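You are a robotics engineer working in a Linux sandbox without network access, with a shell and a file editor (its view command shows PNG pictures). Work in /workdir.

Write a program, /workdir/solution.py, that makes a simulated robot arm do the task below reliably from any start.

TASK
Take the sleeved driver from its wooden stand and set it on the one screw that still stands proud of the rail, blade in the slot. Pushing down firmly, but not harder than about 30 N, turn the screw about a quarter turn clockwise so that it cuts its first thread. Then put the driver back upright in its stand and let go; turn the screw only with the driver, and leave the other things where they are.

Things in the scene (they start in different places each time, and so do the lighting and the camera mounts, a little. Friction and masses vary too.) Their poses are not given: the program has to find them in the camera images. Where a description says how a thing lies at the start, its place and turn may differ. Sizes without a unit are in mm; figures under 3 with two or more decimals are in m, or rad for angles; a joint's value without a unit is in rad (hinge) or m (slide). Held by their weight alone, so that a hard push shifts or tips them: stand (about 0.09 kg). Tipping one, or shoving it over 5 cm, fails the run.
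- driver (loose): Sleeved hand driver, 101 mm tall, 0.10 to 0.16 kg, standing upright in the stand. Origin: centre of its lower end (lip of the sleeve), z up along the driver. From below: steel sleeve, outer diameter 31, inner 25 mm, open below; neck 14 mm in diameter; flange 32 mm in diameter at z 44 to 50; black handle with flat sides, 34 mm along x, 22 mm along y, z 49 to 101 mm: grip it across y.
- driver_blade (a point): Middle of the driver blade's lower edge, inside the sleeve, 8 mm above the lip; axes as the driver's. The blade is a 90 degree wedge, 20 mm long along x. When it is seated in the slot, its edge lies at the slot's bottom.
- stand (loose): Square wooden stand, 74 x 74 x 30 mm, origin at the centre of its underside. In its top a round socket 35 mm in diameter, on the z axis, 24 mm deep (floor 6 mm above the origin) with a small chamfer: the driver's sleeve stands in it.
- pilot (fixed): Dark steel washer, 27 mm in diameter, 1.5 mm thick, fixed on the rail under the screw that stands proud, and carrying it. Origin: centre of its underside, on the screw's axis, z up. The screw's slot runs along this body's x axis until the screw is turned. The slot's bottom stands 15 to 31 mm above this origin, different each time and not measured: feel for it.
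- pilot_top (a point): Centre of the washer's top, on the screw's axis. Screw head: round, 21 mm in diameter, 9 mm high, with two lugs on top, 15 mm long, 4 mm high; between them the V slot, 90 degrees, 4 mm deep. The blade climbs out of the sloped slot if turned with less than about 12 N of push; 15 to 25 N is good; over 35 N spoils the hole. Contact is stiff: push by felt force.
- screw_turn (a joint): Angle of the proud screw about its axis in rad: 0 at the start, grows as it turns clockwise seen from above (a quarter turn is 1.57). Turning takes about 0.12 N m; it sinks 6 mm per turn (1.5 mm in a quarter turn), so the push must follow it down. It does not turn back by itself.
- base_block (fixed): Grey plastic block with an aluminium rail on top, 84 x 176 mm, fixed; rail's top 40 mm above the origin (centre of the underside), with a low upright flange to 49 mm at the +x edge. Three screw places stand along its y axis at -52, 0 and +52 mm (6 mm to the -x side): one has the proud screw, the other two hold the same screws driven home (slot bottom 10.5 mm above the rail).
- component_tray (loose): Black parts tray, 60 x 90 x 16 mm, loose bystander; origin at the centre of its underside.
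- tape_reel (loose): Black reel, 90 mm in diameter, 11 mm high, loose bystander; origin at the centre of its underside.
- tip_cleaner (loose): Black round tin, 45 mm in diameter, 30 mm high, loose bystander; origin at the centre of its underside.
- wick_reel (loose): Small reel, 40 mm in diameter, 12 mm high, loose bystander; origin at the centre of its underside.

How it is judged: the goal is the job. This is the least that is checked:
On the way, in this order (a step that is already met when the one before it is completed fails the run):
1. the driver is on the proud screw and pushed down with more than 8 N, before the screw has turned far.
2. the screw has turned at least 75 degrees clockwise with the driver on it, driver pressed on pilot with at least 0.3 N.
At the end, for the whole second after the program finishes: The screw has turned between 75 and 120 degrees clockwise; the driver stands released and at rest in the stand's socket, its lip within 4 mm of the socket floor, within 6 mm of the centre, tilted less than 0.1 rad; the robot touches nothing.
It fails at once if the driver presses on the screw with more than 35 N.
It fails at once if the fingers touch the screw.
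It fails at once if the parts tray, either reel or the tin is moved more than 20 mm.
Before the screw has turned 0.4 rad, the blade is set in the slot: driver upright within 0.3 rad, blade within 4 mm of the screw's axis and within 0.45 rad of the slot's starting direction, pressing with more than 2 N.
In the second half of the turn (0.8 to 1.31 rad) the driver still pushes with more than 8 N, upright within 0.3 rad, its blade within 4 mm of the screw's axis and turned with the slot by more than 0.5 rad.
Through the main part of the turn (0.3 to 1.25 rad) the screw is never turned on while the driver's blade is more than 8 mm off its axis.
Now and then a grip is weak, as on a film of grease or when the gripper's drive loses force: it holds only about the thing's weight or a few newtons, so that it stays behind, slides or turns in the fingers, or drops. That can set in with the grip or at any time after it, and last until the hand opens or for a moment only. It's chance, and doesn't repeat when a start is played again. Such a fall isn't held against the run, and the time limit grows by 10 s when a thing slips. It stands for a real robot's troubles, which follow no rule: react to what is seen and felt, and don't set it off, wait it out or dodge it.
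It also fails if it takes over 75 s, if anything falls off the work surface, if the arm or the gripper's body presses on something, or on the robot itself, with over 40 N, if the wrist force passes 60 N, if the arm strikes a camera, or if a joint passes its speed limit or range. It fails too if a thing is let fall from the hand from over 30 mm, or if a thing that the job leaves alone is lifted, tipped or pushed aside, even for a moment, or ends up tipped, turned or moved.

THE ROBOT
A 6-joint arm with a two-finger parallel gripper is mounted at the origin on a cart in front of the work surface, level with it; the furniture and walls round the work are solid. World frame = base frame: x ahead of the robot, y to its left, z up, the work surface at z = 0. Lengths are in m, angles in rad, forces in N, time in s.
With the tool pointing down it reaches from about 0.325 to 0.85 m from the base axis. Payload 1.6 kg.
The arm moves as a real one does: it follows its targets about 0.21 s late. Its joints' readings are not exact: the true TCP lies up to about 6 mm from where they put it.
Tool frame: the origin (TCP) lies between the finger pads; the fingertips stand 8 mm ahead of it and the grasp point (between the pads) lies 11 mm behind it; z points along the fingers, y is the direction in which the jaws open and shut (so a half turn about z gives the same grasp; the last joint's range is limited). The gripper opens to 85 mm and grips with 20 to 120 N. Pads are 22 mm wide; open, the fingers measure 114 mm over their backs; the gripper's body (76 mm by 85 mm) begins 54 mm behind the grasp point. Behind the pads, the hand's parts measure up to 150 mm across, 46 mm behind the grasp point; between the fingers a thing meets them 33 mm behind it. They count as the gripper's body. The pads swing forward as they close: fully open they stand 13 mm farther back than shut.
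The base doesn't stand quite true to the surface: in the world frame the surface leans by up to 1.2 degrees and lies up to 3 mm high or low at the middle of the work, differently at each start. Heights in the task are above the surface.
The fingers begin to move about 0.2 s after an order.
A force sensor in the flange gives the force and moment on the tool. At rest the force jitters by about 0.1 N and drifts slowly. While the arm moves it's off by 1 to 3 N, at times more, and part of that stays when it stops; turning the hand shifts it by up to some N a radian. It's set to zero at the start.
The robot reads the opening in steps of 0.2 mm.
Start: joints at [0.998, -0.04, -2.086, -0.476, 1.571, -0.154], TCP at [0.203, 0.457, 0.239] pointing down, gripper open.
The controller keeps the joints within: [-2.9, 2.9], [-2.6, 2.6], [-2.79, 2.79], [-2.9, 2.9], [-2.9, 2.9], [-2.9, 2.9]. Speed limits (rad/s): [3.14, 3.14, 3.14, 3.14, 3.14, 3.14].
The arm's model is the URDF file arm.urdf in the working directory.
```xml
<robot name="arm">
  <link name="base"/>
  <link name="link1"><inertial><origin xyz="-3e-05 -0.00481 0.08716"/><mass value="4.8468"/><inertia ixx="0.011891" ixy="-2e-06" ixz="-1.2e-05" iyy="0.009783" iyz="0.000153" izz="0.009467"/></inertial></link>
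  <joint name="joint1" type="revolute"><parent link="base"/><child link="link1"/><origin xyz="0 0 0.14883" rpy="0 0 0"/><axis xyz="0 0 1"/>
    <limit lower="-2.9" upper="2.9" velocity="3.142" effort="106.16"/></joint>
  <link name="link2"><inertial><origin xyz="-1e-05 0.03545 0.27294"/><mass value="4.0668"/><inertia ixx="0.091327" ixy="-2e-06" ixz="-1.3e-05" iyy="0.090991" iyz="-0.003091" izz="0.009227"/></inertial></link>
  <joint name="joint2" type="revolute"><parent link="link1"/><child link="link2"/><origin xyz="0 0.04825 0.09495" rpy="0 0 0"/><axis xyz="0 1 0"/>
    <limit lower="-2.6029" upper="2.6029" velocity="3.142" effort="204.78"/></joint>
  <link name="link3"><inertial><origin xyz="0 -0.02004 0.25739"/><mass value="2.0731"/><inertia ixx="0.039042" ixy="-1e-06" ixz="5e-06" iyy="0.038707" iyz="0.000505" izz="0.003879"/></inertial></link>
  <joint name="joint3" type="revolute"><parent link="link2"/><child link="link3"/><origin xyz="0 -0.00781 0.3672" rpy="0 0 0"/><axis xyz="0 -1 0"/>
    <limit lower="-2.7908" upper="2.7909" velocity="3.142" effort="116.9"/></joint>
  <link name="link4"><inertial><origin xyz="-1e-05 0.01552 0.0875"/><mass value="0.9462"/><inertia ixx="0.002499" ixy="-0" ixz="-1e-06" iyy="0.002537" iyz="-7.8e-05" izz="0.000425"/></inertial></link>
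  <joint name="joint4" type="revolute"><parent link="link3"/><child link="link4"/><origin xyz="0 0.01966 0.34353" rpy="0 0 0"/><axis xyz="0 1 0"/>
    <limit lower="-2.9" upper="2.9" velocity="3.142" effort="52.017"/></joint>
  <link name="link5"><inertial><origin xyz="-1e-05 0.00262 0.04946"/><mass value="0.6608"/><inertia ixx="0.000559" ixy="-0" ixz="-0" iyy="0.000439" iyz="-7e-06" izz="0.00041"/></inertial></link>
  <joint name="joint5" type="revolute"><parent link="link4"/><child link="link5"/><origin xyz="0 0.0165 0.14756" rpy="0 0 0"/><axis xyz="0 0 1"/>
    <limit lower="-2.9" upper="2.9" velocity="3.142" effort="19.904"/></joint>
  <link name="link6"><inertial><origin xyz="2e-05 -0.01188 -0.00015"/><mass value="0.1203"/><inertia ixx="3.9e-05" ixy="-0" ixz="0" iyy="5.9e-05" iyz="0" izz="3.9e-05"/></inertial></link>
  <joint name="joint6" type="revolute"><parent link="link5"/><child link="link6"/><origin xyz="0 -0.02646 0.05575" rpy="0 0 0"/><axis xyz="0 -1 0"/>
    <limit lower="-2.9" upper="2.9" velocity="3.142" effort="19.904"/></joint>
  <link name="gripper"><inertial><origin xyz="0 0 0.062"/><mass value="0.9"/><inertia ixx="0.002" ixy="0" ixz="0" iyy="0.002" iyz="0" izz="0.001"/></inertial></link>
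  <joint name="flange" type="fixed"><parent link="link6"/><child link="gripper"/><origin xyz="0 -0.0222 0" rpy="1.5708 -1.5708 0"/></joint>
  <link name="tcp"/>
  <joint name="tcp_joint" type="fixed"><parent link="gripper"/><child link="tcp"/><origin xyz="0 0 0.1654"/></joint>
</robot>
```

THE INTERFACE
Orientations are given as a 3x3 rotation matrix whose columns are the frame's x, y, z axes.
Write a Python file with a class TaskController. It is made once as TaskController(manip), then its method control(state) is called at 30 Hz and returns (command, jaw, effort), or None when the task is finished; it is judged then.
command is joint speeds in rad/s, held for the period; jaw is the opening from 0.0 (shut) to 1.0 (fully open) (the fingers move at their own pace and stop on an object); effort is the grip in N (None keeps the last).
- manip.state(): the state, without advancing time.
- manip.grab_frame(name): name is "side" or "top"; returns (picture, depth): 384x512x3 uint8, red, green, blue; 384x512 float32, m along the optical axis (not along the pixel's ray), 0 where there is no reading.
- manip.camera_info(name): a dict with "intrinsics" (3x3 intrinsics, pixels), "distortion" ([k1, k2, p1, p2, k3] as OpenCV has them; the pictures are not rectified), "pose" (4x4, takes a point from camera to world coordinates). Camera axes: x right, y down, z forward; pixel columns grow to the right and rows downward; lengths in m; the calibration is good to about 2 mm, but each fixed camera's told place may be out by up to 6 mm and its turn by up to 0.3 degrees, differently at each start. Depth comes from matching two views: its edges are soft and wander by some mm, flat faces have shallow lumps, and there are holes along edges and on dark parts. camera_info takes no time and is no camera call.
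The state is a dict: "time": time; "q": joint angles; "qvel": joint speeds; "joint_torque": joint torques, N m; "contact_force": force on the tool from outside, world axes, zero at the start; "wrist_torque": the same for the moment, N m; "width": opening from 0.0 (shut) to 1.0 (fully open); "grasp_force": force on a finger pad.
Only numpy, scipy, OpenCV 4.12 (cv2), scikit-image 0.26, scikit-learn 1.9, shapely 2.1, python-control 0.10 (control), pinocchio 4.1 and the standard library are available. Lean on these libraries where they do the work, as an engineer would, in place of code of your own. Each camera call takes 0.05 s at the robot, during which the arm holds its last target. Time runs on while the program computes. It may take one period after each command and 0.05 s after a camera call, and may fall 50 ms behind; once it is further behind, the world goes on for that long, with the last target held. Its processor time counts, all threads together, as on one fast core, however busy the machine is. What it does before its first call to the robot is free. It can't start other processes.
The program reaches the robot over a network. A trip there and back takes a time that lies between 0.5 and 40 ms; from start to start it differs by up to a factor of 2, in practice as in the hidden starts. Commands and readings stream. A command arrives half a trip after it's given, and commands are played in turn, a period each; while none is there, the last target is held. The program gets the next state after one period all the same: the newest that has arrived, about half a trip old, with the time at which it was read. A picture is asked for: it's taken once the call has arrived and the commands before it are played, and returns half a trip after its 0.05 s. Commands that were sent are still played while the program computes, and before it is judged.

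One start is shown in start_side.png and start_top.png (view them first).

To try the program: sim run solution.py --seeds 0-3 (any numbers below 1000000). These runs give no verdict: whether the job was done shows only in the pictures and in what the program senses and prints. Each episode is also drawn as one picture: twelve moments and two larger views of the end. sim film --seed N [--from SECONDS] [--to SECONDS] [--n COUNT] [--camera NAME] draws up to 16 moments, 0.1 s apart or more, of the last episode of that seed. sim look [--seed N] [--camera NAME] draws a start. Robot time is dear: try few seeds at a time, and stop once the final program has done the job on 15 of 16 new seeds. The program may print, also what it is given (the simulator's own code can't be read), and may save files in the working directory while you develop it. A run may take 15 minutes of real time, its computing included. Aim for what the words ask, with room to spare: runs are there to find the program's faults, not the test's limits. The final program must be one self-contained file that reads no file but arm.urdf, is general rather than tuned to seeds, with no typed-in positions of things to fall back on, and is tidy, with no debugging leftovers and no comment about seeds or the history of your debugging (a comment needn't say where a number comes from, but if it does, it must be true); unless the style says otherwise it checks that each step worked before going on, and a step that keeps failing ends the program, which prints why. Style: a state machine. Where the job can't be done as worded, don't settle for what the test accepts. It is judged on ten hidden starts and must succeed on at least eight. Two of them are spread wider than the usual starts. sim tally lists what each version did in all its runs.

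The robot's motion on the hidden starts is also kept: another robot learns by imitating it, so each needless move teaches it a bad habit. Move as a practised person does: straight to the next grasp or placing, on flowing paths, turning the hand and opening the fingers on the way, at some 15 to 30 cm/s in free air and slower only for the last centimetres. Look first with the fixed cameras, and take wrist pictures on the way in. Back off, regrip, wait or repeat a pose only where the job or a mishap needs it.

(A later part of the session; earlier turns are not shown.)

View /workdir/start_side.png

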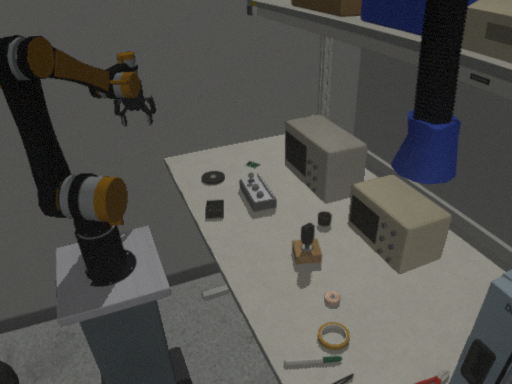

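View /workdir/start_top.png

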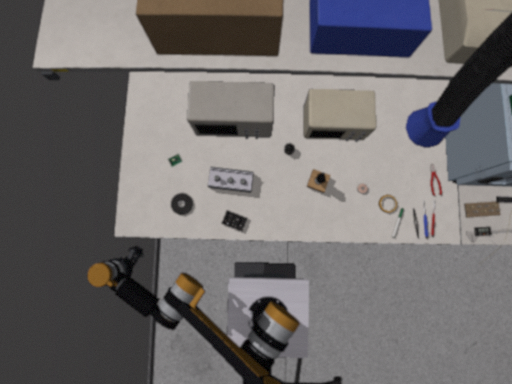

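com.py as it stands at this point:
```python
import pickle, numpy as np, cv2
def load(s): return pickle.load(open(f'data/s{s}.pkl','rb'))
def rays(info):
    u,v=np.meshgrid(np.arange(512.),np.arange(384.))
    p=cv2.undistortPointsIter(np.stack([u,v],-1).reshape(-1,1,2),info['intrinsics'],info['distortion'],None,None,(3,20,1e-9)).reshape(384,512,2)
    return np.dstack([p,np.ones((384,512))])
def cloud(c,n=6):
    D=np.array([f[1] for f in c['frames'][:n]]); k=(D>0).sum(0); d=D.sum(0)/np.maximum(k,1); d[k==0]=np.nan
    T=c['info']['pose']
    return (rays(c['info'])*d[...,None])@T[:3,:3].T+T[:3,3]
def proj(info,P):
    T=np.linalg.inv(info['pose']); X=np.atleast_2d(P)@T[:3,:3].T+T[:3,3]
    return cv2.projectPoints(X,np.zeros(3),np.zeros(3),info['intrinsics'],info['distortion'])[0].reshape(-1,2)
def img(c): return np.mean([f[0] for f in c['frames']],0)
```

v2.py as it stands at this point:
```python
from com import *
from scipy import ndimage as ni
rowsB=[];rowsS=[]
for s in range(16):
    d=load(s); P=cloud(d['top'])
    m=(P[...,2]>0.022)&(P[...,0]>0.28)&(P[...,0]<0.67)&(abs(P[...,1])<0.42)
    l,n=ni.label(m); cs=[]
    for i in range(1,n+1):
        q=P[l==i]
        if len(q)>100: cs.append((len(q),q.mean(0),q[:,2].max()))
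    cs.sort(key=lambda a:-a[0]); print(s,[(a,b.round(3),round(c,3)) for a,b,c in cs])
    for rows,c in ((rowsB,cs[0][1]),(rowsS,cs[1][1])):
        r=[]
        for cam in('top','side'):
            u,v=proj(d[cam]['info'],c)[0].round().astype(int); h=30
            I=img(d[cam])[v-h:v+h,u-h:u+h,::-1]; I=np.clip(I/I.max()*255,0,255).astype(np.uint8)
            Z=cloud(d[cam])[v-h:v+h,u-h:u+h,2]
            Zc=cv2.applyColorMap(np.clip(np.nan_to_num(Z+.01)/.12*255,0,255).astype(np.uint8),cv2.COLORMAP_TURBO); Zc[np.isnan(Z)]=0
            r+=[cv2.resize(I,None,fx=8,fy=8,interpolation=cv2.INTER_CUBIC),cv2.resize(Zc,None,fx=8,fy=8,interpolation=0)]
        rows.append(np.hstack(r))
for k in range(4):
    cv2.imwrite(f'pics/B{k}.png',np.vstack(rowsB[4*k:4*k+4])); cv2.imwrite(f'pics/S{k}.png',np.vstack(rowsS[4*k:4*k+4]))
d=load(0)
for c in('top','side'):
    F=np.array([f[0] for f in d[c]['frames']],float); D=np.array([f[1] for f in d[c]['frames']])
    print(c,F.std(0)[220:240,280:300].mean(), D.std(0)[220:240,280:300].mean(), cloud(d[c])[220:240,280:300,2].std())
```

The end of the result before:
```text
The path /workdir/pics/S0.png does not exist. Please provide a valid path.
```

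```bash
cd /workdir; sed -i 's/m=(P\[...,2\]>0.022)&/m=(P[...,2]>0.03)\&(P[...,2]<.14)\&/; s/if len(q)>100:/if len(q)>100 and q[:,0].mean()<.65:/' v2.py; python3 v2.py
```

View /workdir/pics/B0.png

View /workdir/pics/S0.png

```text
0 [(938, array([0.489, 0.119, 0.048]), np.float64(0.071)), (329, array([ 0.441, -0.203,  0.052]), np.float64(0.114))]
1 [(843, array([0.596, 0.088, 0.041]), np.float64(0.061)), (168, array([ 0.561, -0.28 ,  0.067]), np.float64(0.108))]
2 [(857, array([0.529, 0.028, 0.043]), np.float64(0.07)), (130, array([ 0.528, -0.33 ,  0.069]), np.float64(0.104))]
3 [(796, array([0.41 , 0.164, 0.037]), np.float64(0.065)), (125, array([ 0.459, -0.171,  0.07 ]), np.float64(0.104))]
4 [(853, array([0.578, 0.193, 0.04 ]), np.float64(0.071)), (237, array([ 0.492, -0.137,  0.052]), np.float64(0.109))]
5 [(826, array([0.563, 0.083, 0.042]), np.float64(0.066)), (114, array([ 0.551, -0.337,  0.072]), np.float64(0.102))]
6 [(890, array([0.479, 0.161, 0.045]), np.float64(0.067)), (245, array([ 0.508, -0.172,  0.05 ]), np.float64(0.112))]
7 [(959, array([0.559, 0.161, 0.049]), np.float64(0.077)), (265, array([ 0.597, -0.251,  0.054]), np.float64(0.112))]
8 [(880, array([0.512, 0.112, 0.043]), np.float64(0.068)), (265, array([ 0.526, -0.267,  0.052]), np.float64(0.111))]
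9 [(809, array([0.598, 0.038, 0.037]), np.float64(0.064)), (146, array([ 0.536, -0.262,  0.069]), np.float64(0.107))]
10 [(820, array([0.545, 0.117, 0.041]), np.float64(0.056)), (124, array([ 0.55 , -0.224,  0.07 ]), np.float64(0.105))]
11 [(687, array([0.495, 0.16 , 0.035]), np.float64(0.063))]
Traceback (most recent call last):
  File "/workdir/v2.py", line 12, in <module>
    for rows,c in ((rowsB,cs[0][1]),(rowsS,cs[1][1])):
                                           ~~^^^
IndexError: list index out of range
```

```text
The path /workdir/pics/B0.png does not exist. Please provide a valid path.
```

```text
The path /workdir/pics/S0.png does not exist. Please provide a valid path.
```

```bash
cd /workdir; sed -i 's/len(q)>100/len(q)>60/' v2.py; python3 v2.py | tail -8
```

View /workdir/pics/B0.png

View /workdir/pics/S0.png

```text
10 [(820, array([0.545, 0.117, 0.041]), np.float64(0.056)), (124, array([ 0.55 , -0.224,  0.07 ]), np.float64(0.105))]
11 [(687, array([0.495, 0.16 , 0.035]), np.float64(0.063)), (94, array([ 0.521, -0.137,  0.073]), np.float64(0.103))]
12 [(753, array([0.572, 0.178, 0.037]), np.float64(0.069)), (152, array([ 0.553, -0.25 ,  0.065]), np.float64(0.109))]
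13 [(833, array([0.629, 0.165, 0.043]), np.float64(0.072)), (221, array([ 0.59 , -0.238,  0.055]), np.float64(0.109))]
14 [(843, array([0.607, 0.153, 0.04 ]), np.float64(0.073)), (203, array([ 0.548, -0.183,  0.058]), np.float64(0.109))]
15 [(842, array([0.616, 0.134, 0.043]), np.float64(0.07)), (120, array([ 0.647, -0.265,  0.076]), np.float64(0.104))]
top 0.9269812168569351 0.011176233 0.0017399073387902799
side 1.2988569145439732 0.026716273 nan
```

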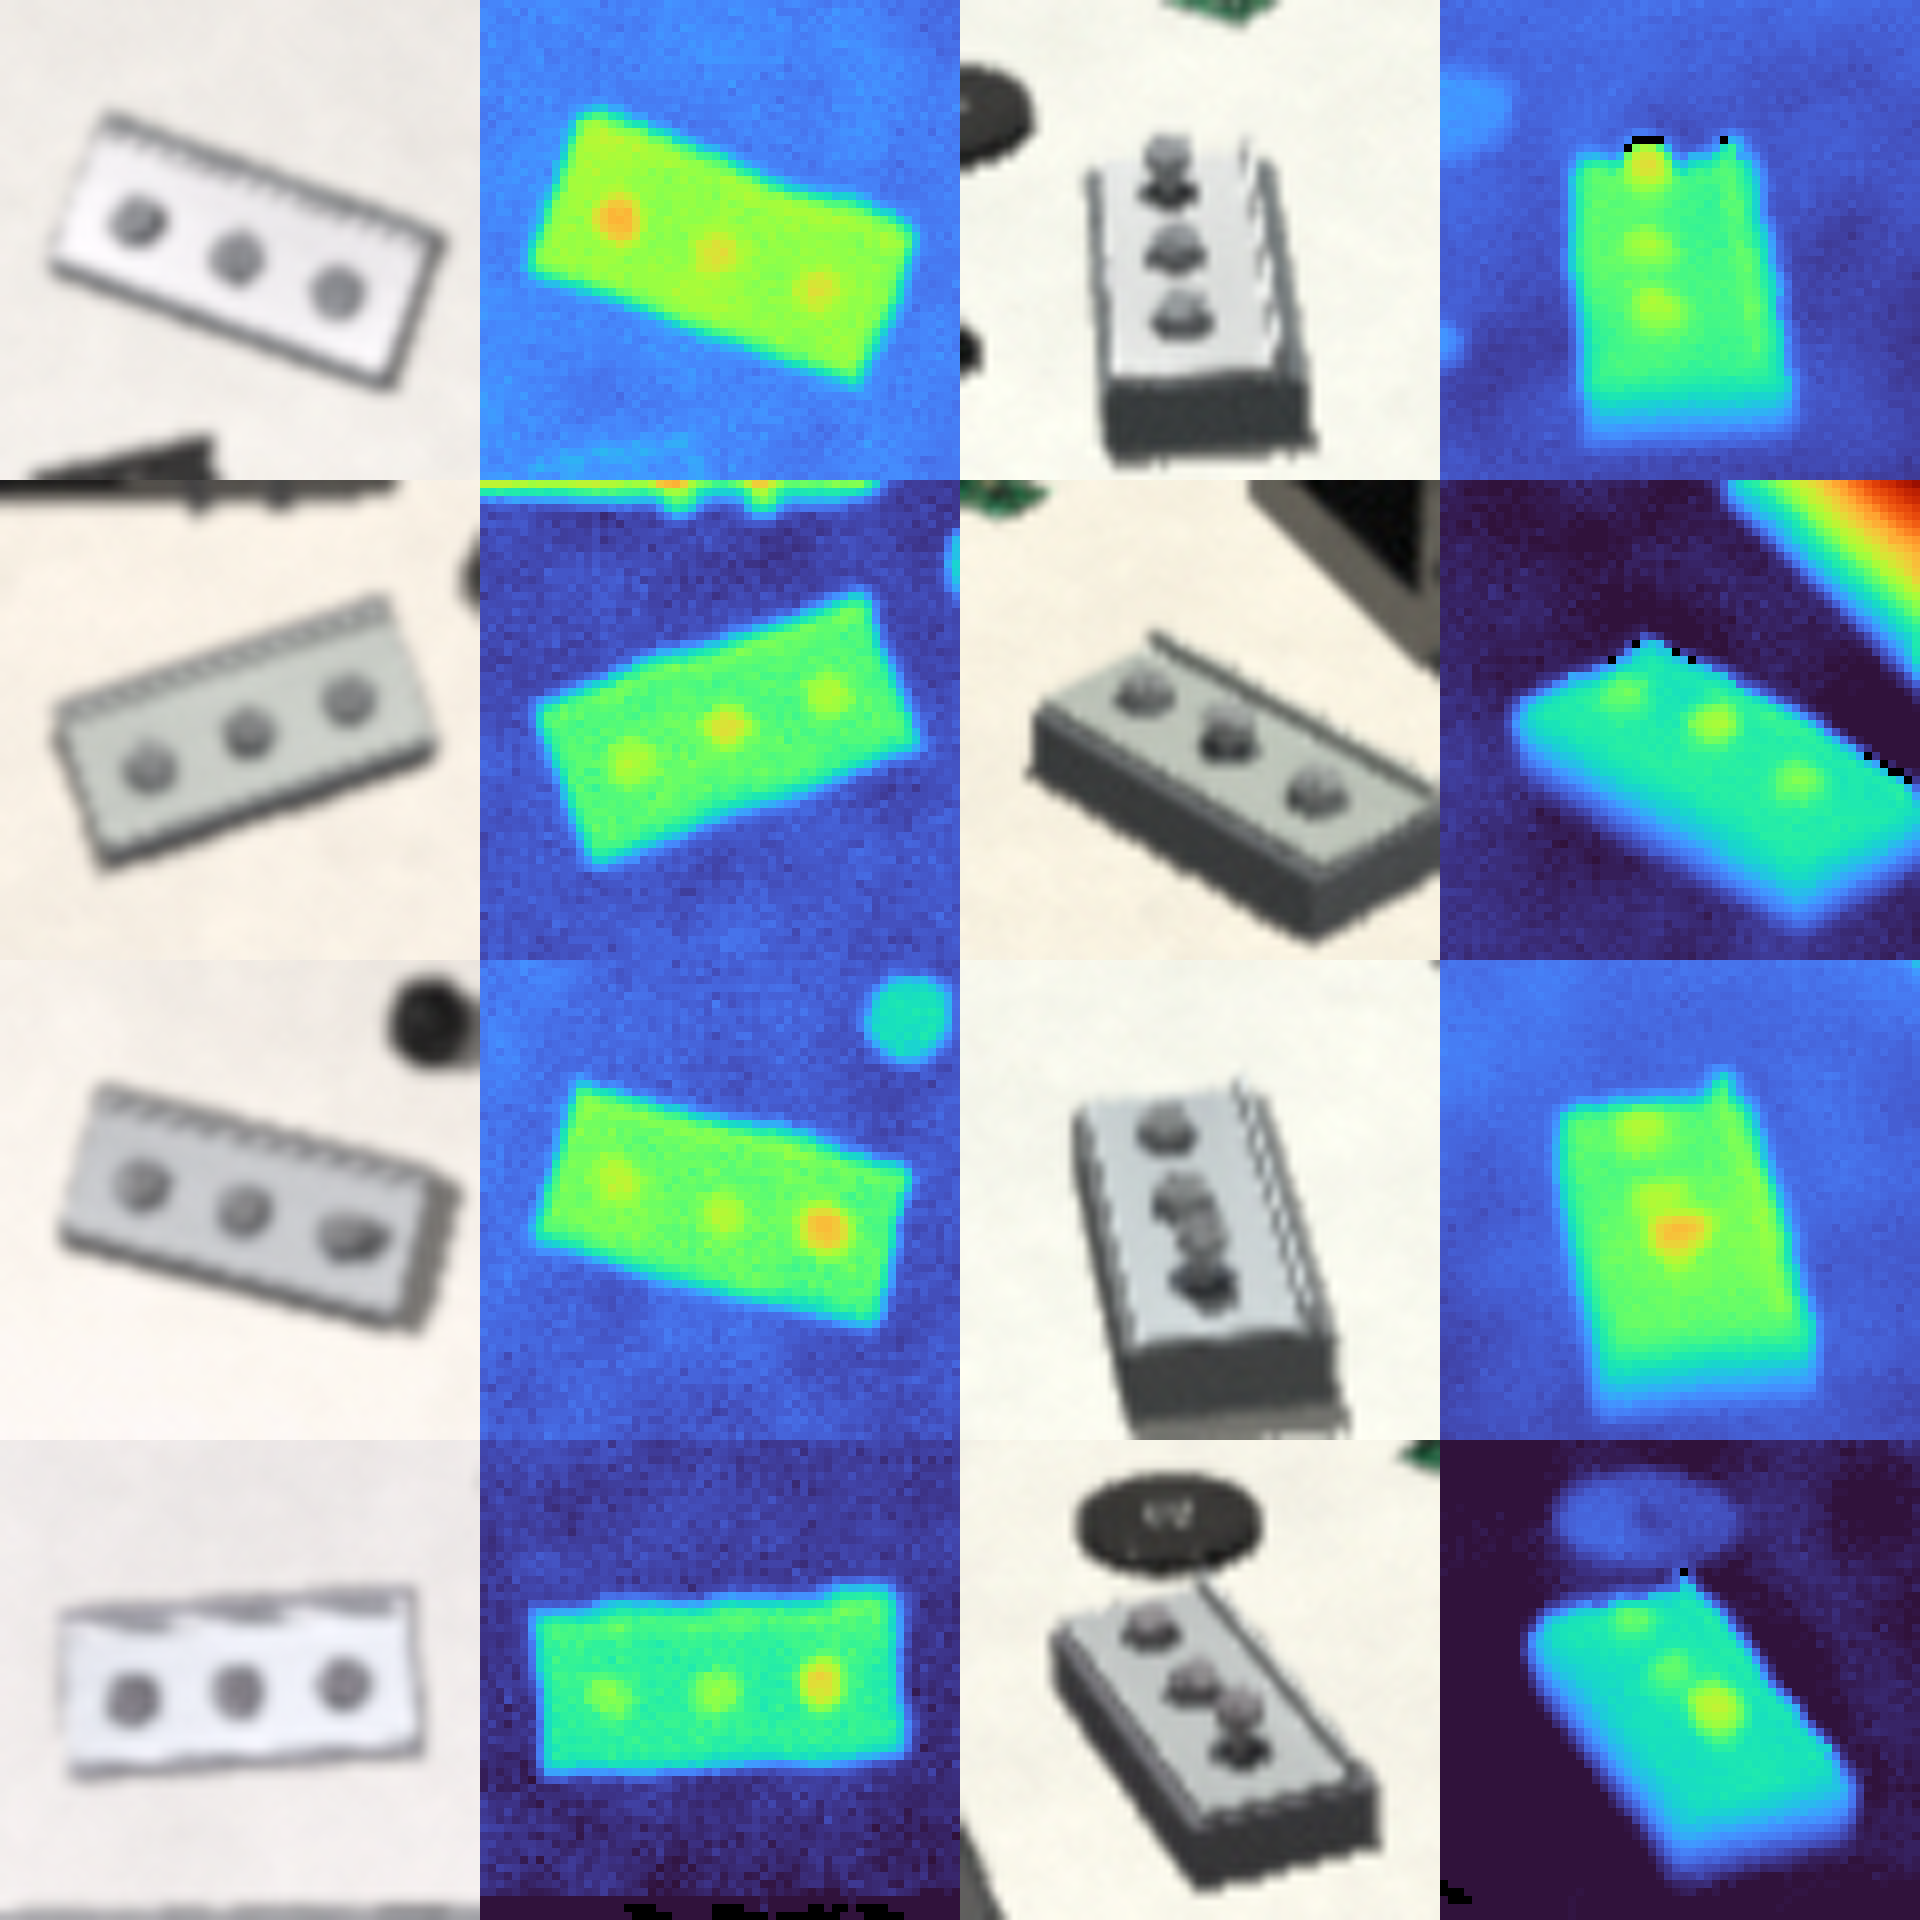

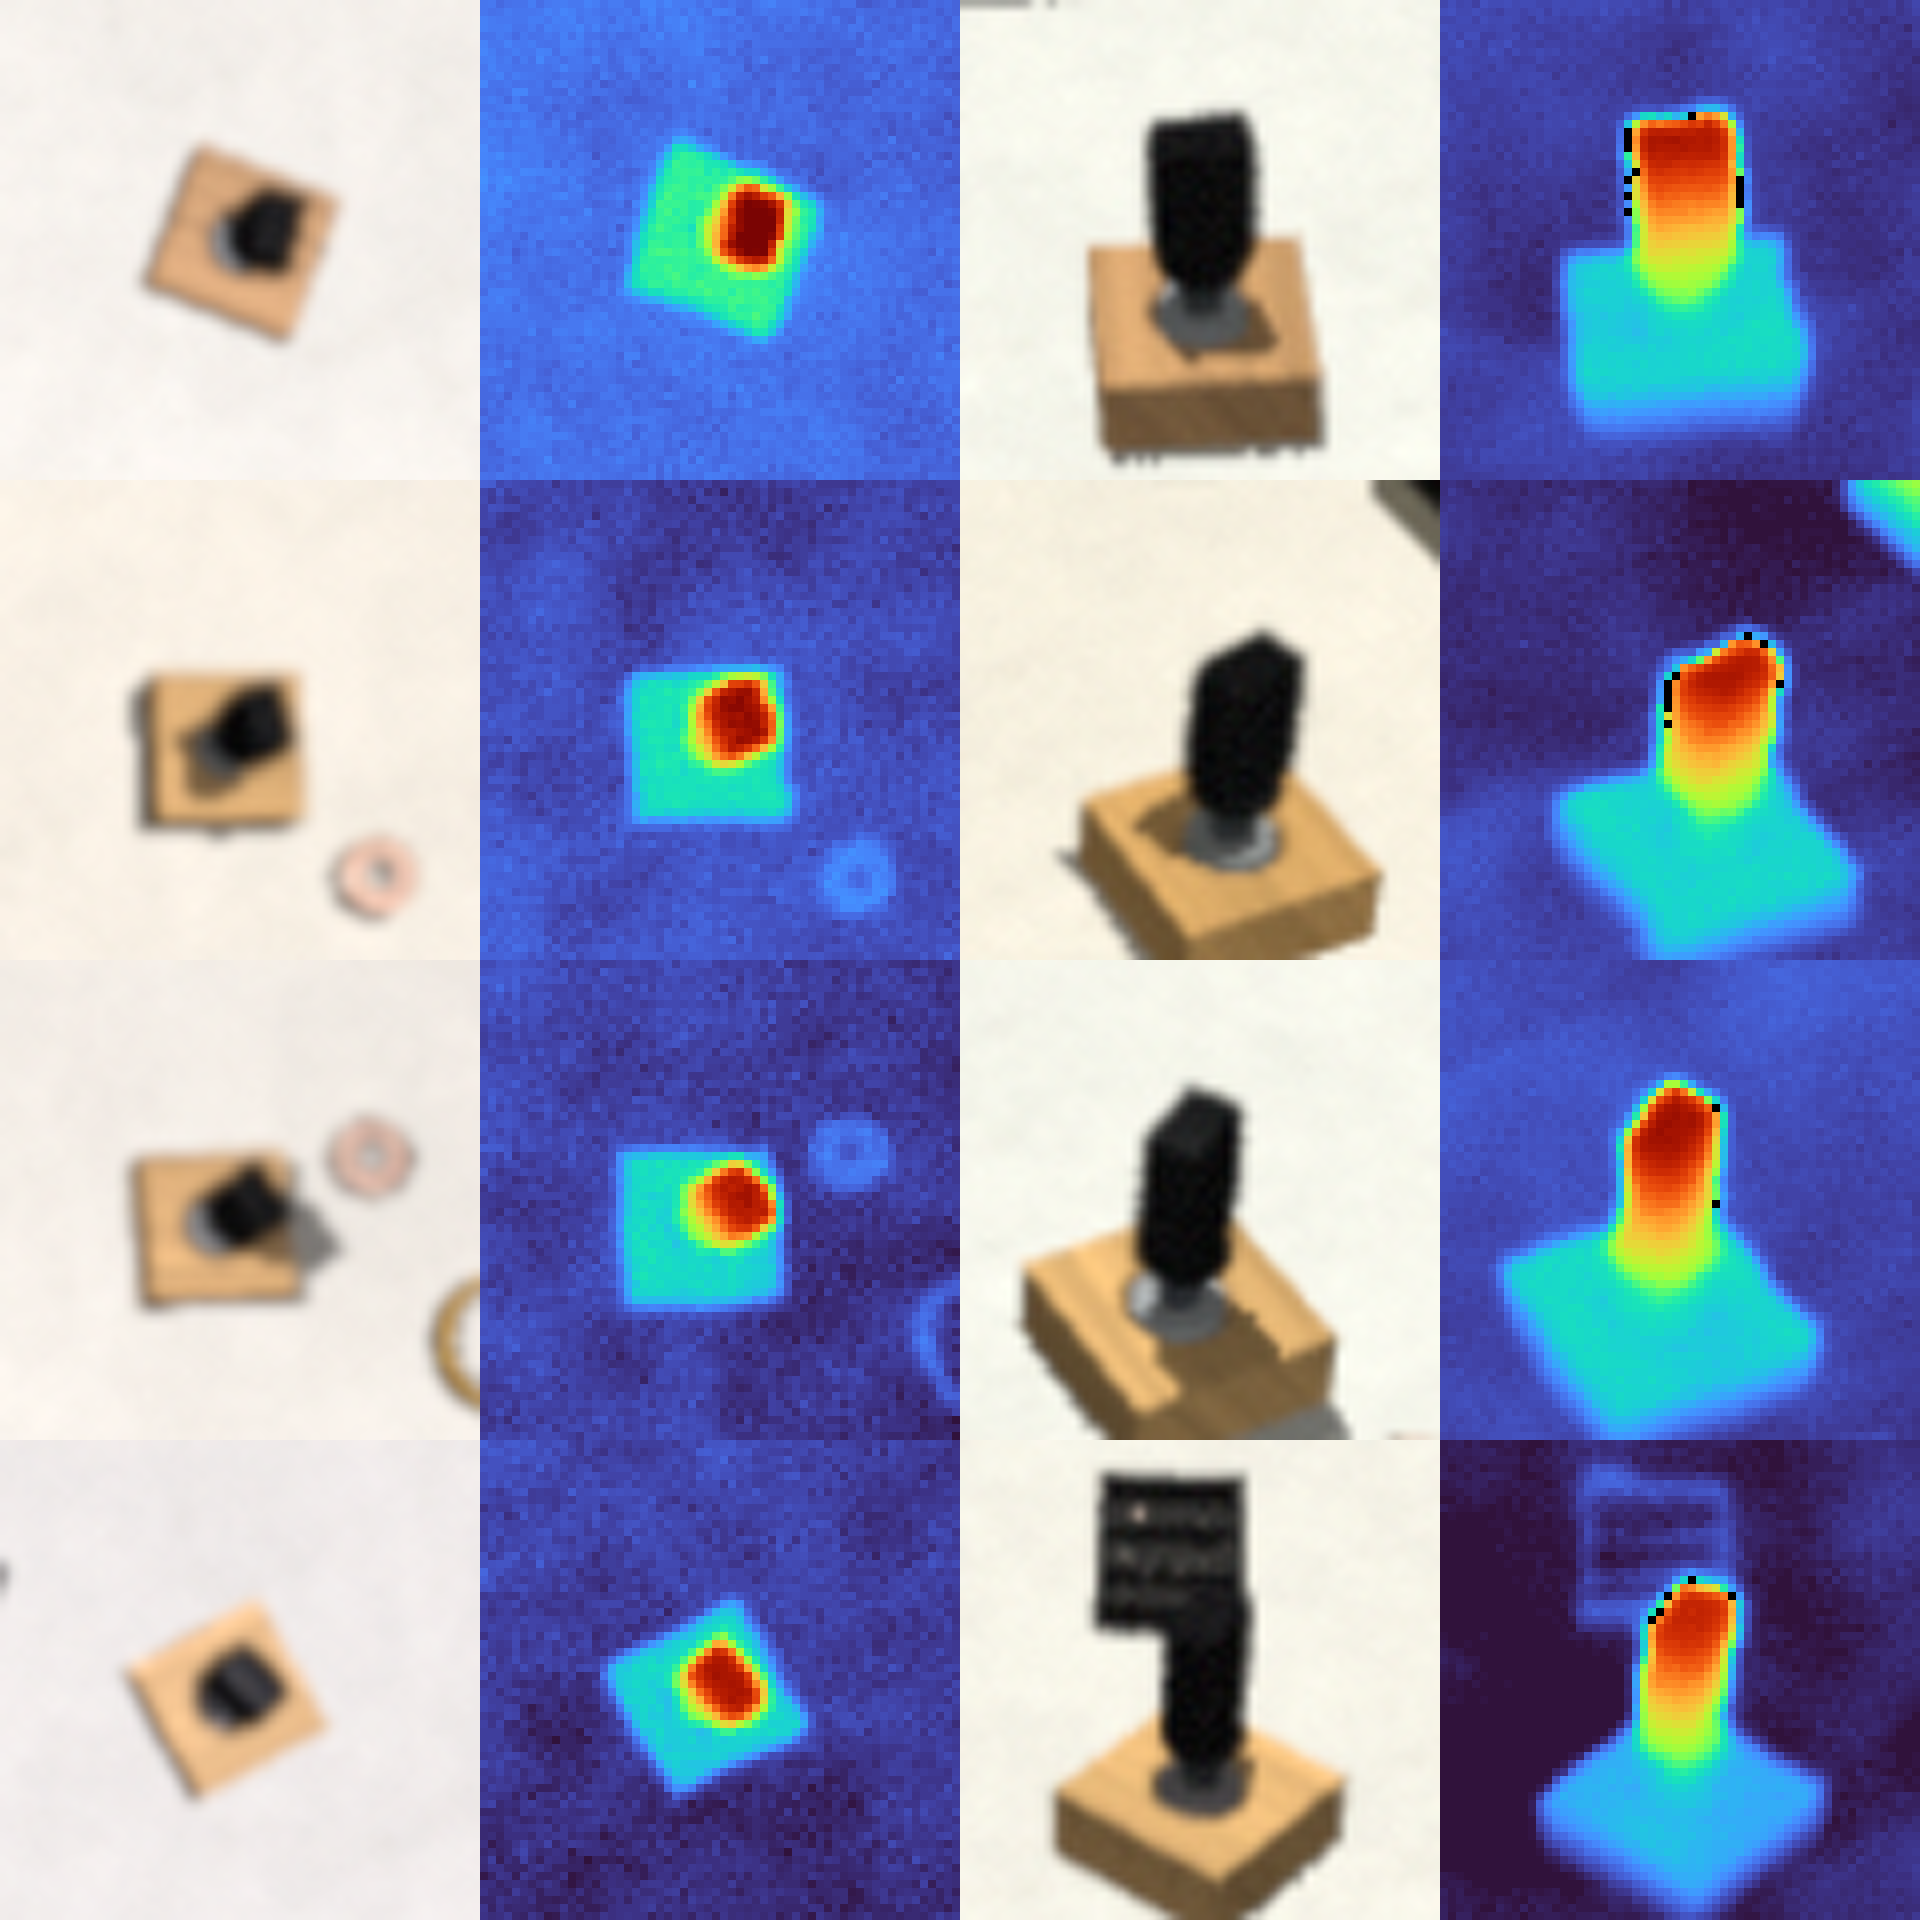

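```bash
cd /workdir; cat > v3.py <<'E'
from com import *
import pinocchio as pin
np.set_printoptions(precision=4,suppress=True,linewidth=150)
for s in range(16):
    d=load(s); o=[]
    for c in('top','side'):
        P=cloud(d[c]).reshape(-1,3); P=P[(abs(P[:,2])<.03)&(P[:,0]>.33)&(P[:,0]<.7)&(abs(P[:,1])<.45)]
        A=np.c_[P[:,0]-.52,P[:,1],np.ones(len(P))]; k=np.ones(len(P),bool)
        for t in(.012,.008,.005,.004,.004): w=np.linalg.lstsq(A[k],P[k,2],rcond=None)[0]; k=abs(A@w-P[:,2])<t
        o+=[w*1000,round((A@w-P[:,2])[k].std()*1000,2)]
    print(s,*o)
d=load(0)
M=np.zeros((500,700))
for c in('top','side'):
    P=cloud(d[c],1).reshape(-1,3); P=P[np.isfinite(P[:,0])&(P[:,2]<.8)]
    i=((1.0-P[:,0])*500).astype(int); j=((.7-P[:,1])*500).astype(int); k=(i>=0)&(i<500)&(j>=0)&(j<700)
    np.maximum.at(M,(i[k],j[k]),P[k,2]+.03)
im=cv2.applyColorMap((np.clip(cv2.dilate(M,np.ones((2,2)))/.8,0,1)*255).astype(np.uint8),cv2.COLORMAP_TURBO)
for k in range(0,700,50): im[:,k]=90; im[k%500]=90
cv2.imwrite('pics/map.png',cv2.resize(im,None,fx=2,fy=2))
P=cloud(d['side']); print('hood',P[165:175:2,425], 'scope',P[120,320],P[190,400])
m=pin.buildModelFromUrdf('arm.urdf'); da=m.createData(); pin.framesForwardKinematics(m,da,d['state']['q']); print(da.oMf[m.getFrameId('tcp')]); print([da.oMi[i].translation for i in range(7)])
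E
python3 v3.py
```

View /workdir/pics/map.png

```text
0 [-1.5449 11.4364  8.3961] 1.58 [-4.4584 13.0038 -1.3561] 1.52
1 [-17.1922   2.5922   1.6873] 1.59 [-17.4167  -4.6315  -4.526 ] 1.5
2 [ 5.4856 16.03    2.7415] 1.59 [ 5.1272 15.1368  2.7105] 1.46
3 [18.4487  1.7589 -2.257 ] 1.6 [18.2684 -0.9697 -8.3238] 1.54
4 [-14.5935  -2.8258   1.5653] 1.58 [-13.8239  -2.0902   0.8799] 1.44
5 [-1.7827 17.3535  0.1773] 1.61 [-0.727  18.7145  2.9709] 1.39
6 [-12.8724   1.3051   4.1658] 1.59 [-11.0576   2.4071   3.1701] 1.37
7 [13.0806 16.7922  6.8499] 1.52 [ 9.2828 14.5285 -0.5605] 1.4
8 [-7.3382 -0.679   3.5663] 1.58 [-11.7029  -5.7932  -1.7189] 1.35
9 [-11.5384  -8.1496  -2.3427] 1.59 [-15.873   -3.4799  -3.1917] 1.49
10 [-14.2141  13.0585  -0.4674] 1.58 [-15.2096   8.6564   4.1391] 1.47
11 [ 4.4382 -6.8203 -5.7576] 1.56 [ 7.7393 -7.1971  6.2543] 1.48
12 [15.5211 -6.9548 -3.2662] 1.57 [ 11.6288 -12.5554  -0.0225] 1.51
13 [-8.2305  6.0472  4.0339] 1.61 [-17.8867   4.8194  -0.1195] 1.4
14 [ 7.852  -8.2355 -0.3326] 1.59 [ 9.4196 -8.9272 -3.242 ] 1.37
15 [-0.8498 17.6689 -0.0337] 1.55 [ 1.7705 13.4287 -4.5273] 1.48
hood [[ 0.6114 -0.5047  0.3963]
 [ 0.6117 -0.5054  0.3923]
 [ 0.6113 -0.5067  0.3888]
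 [ 0.6135 -0.5057  0.3835]
 [    nan     nan     nan]] scope [0.8195 0.1779 0.2063] [ 0.8075 -0.2656  0.1577]
  R =
    0.405589     0.914054  -0.00173211
    0.914053    -0.405592  -0.00167734
  -0.0022357 -0.000902928    -0.999997
  p = 0.202429 0.456652 0.238812

[array([0., 0., 0.]), array([0.    , 0.    , 0.1488]), array([-0.0406,  0.0261,  0.2438]), array([-0.0419,  0.0096,  0.6107]), array([0.1067, 0.2771, 0.4533]), array([0.1726, 0.4101, 0.453 ]), array([0.2028, 0.457 , 0.4264])]
```

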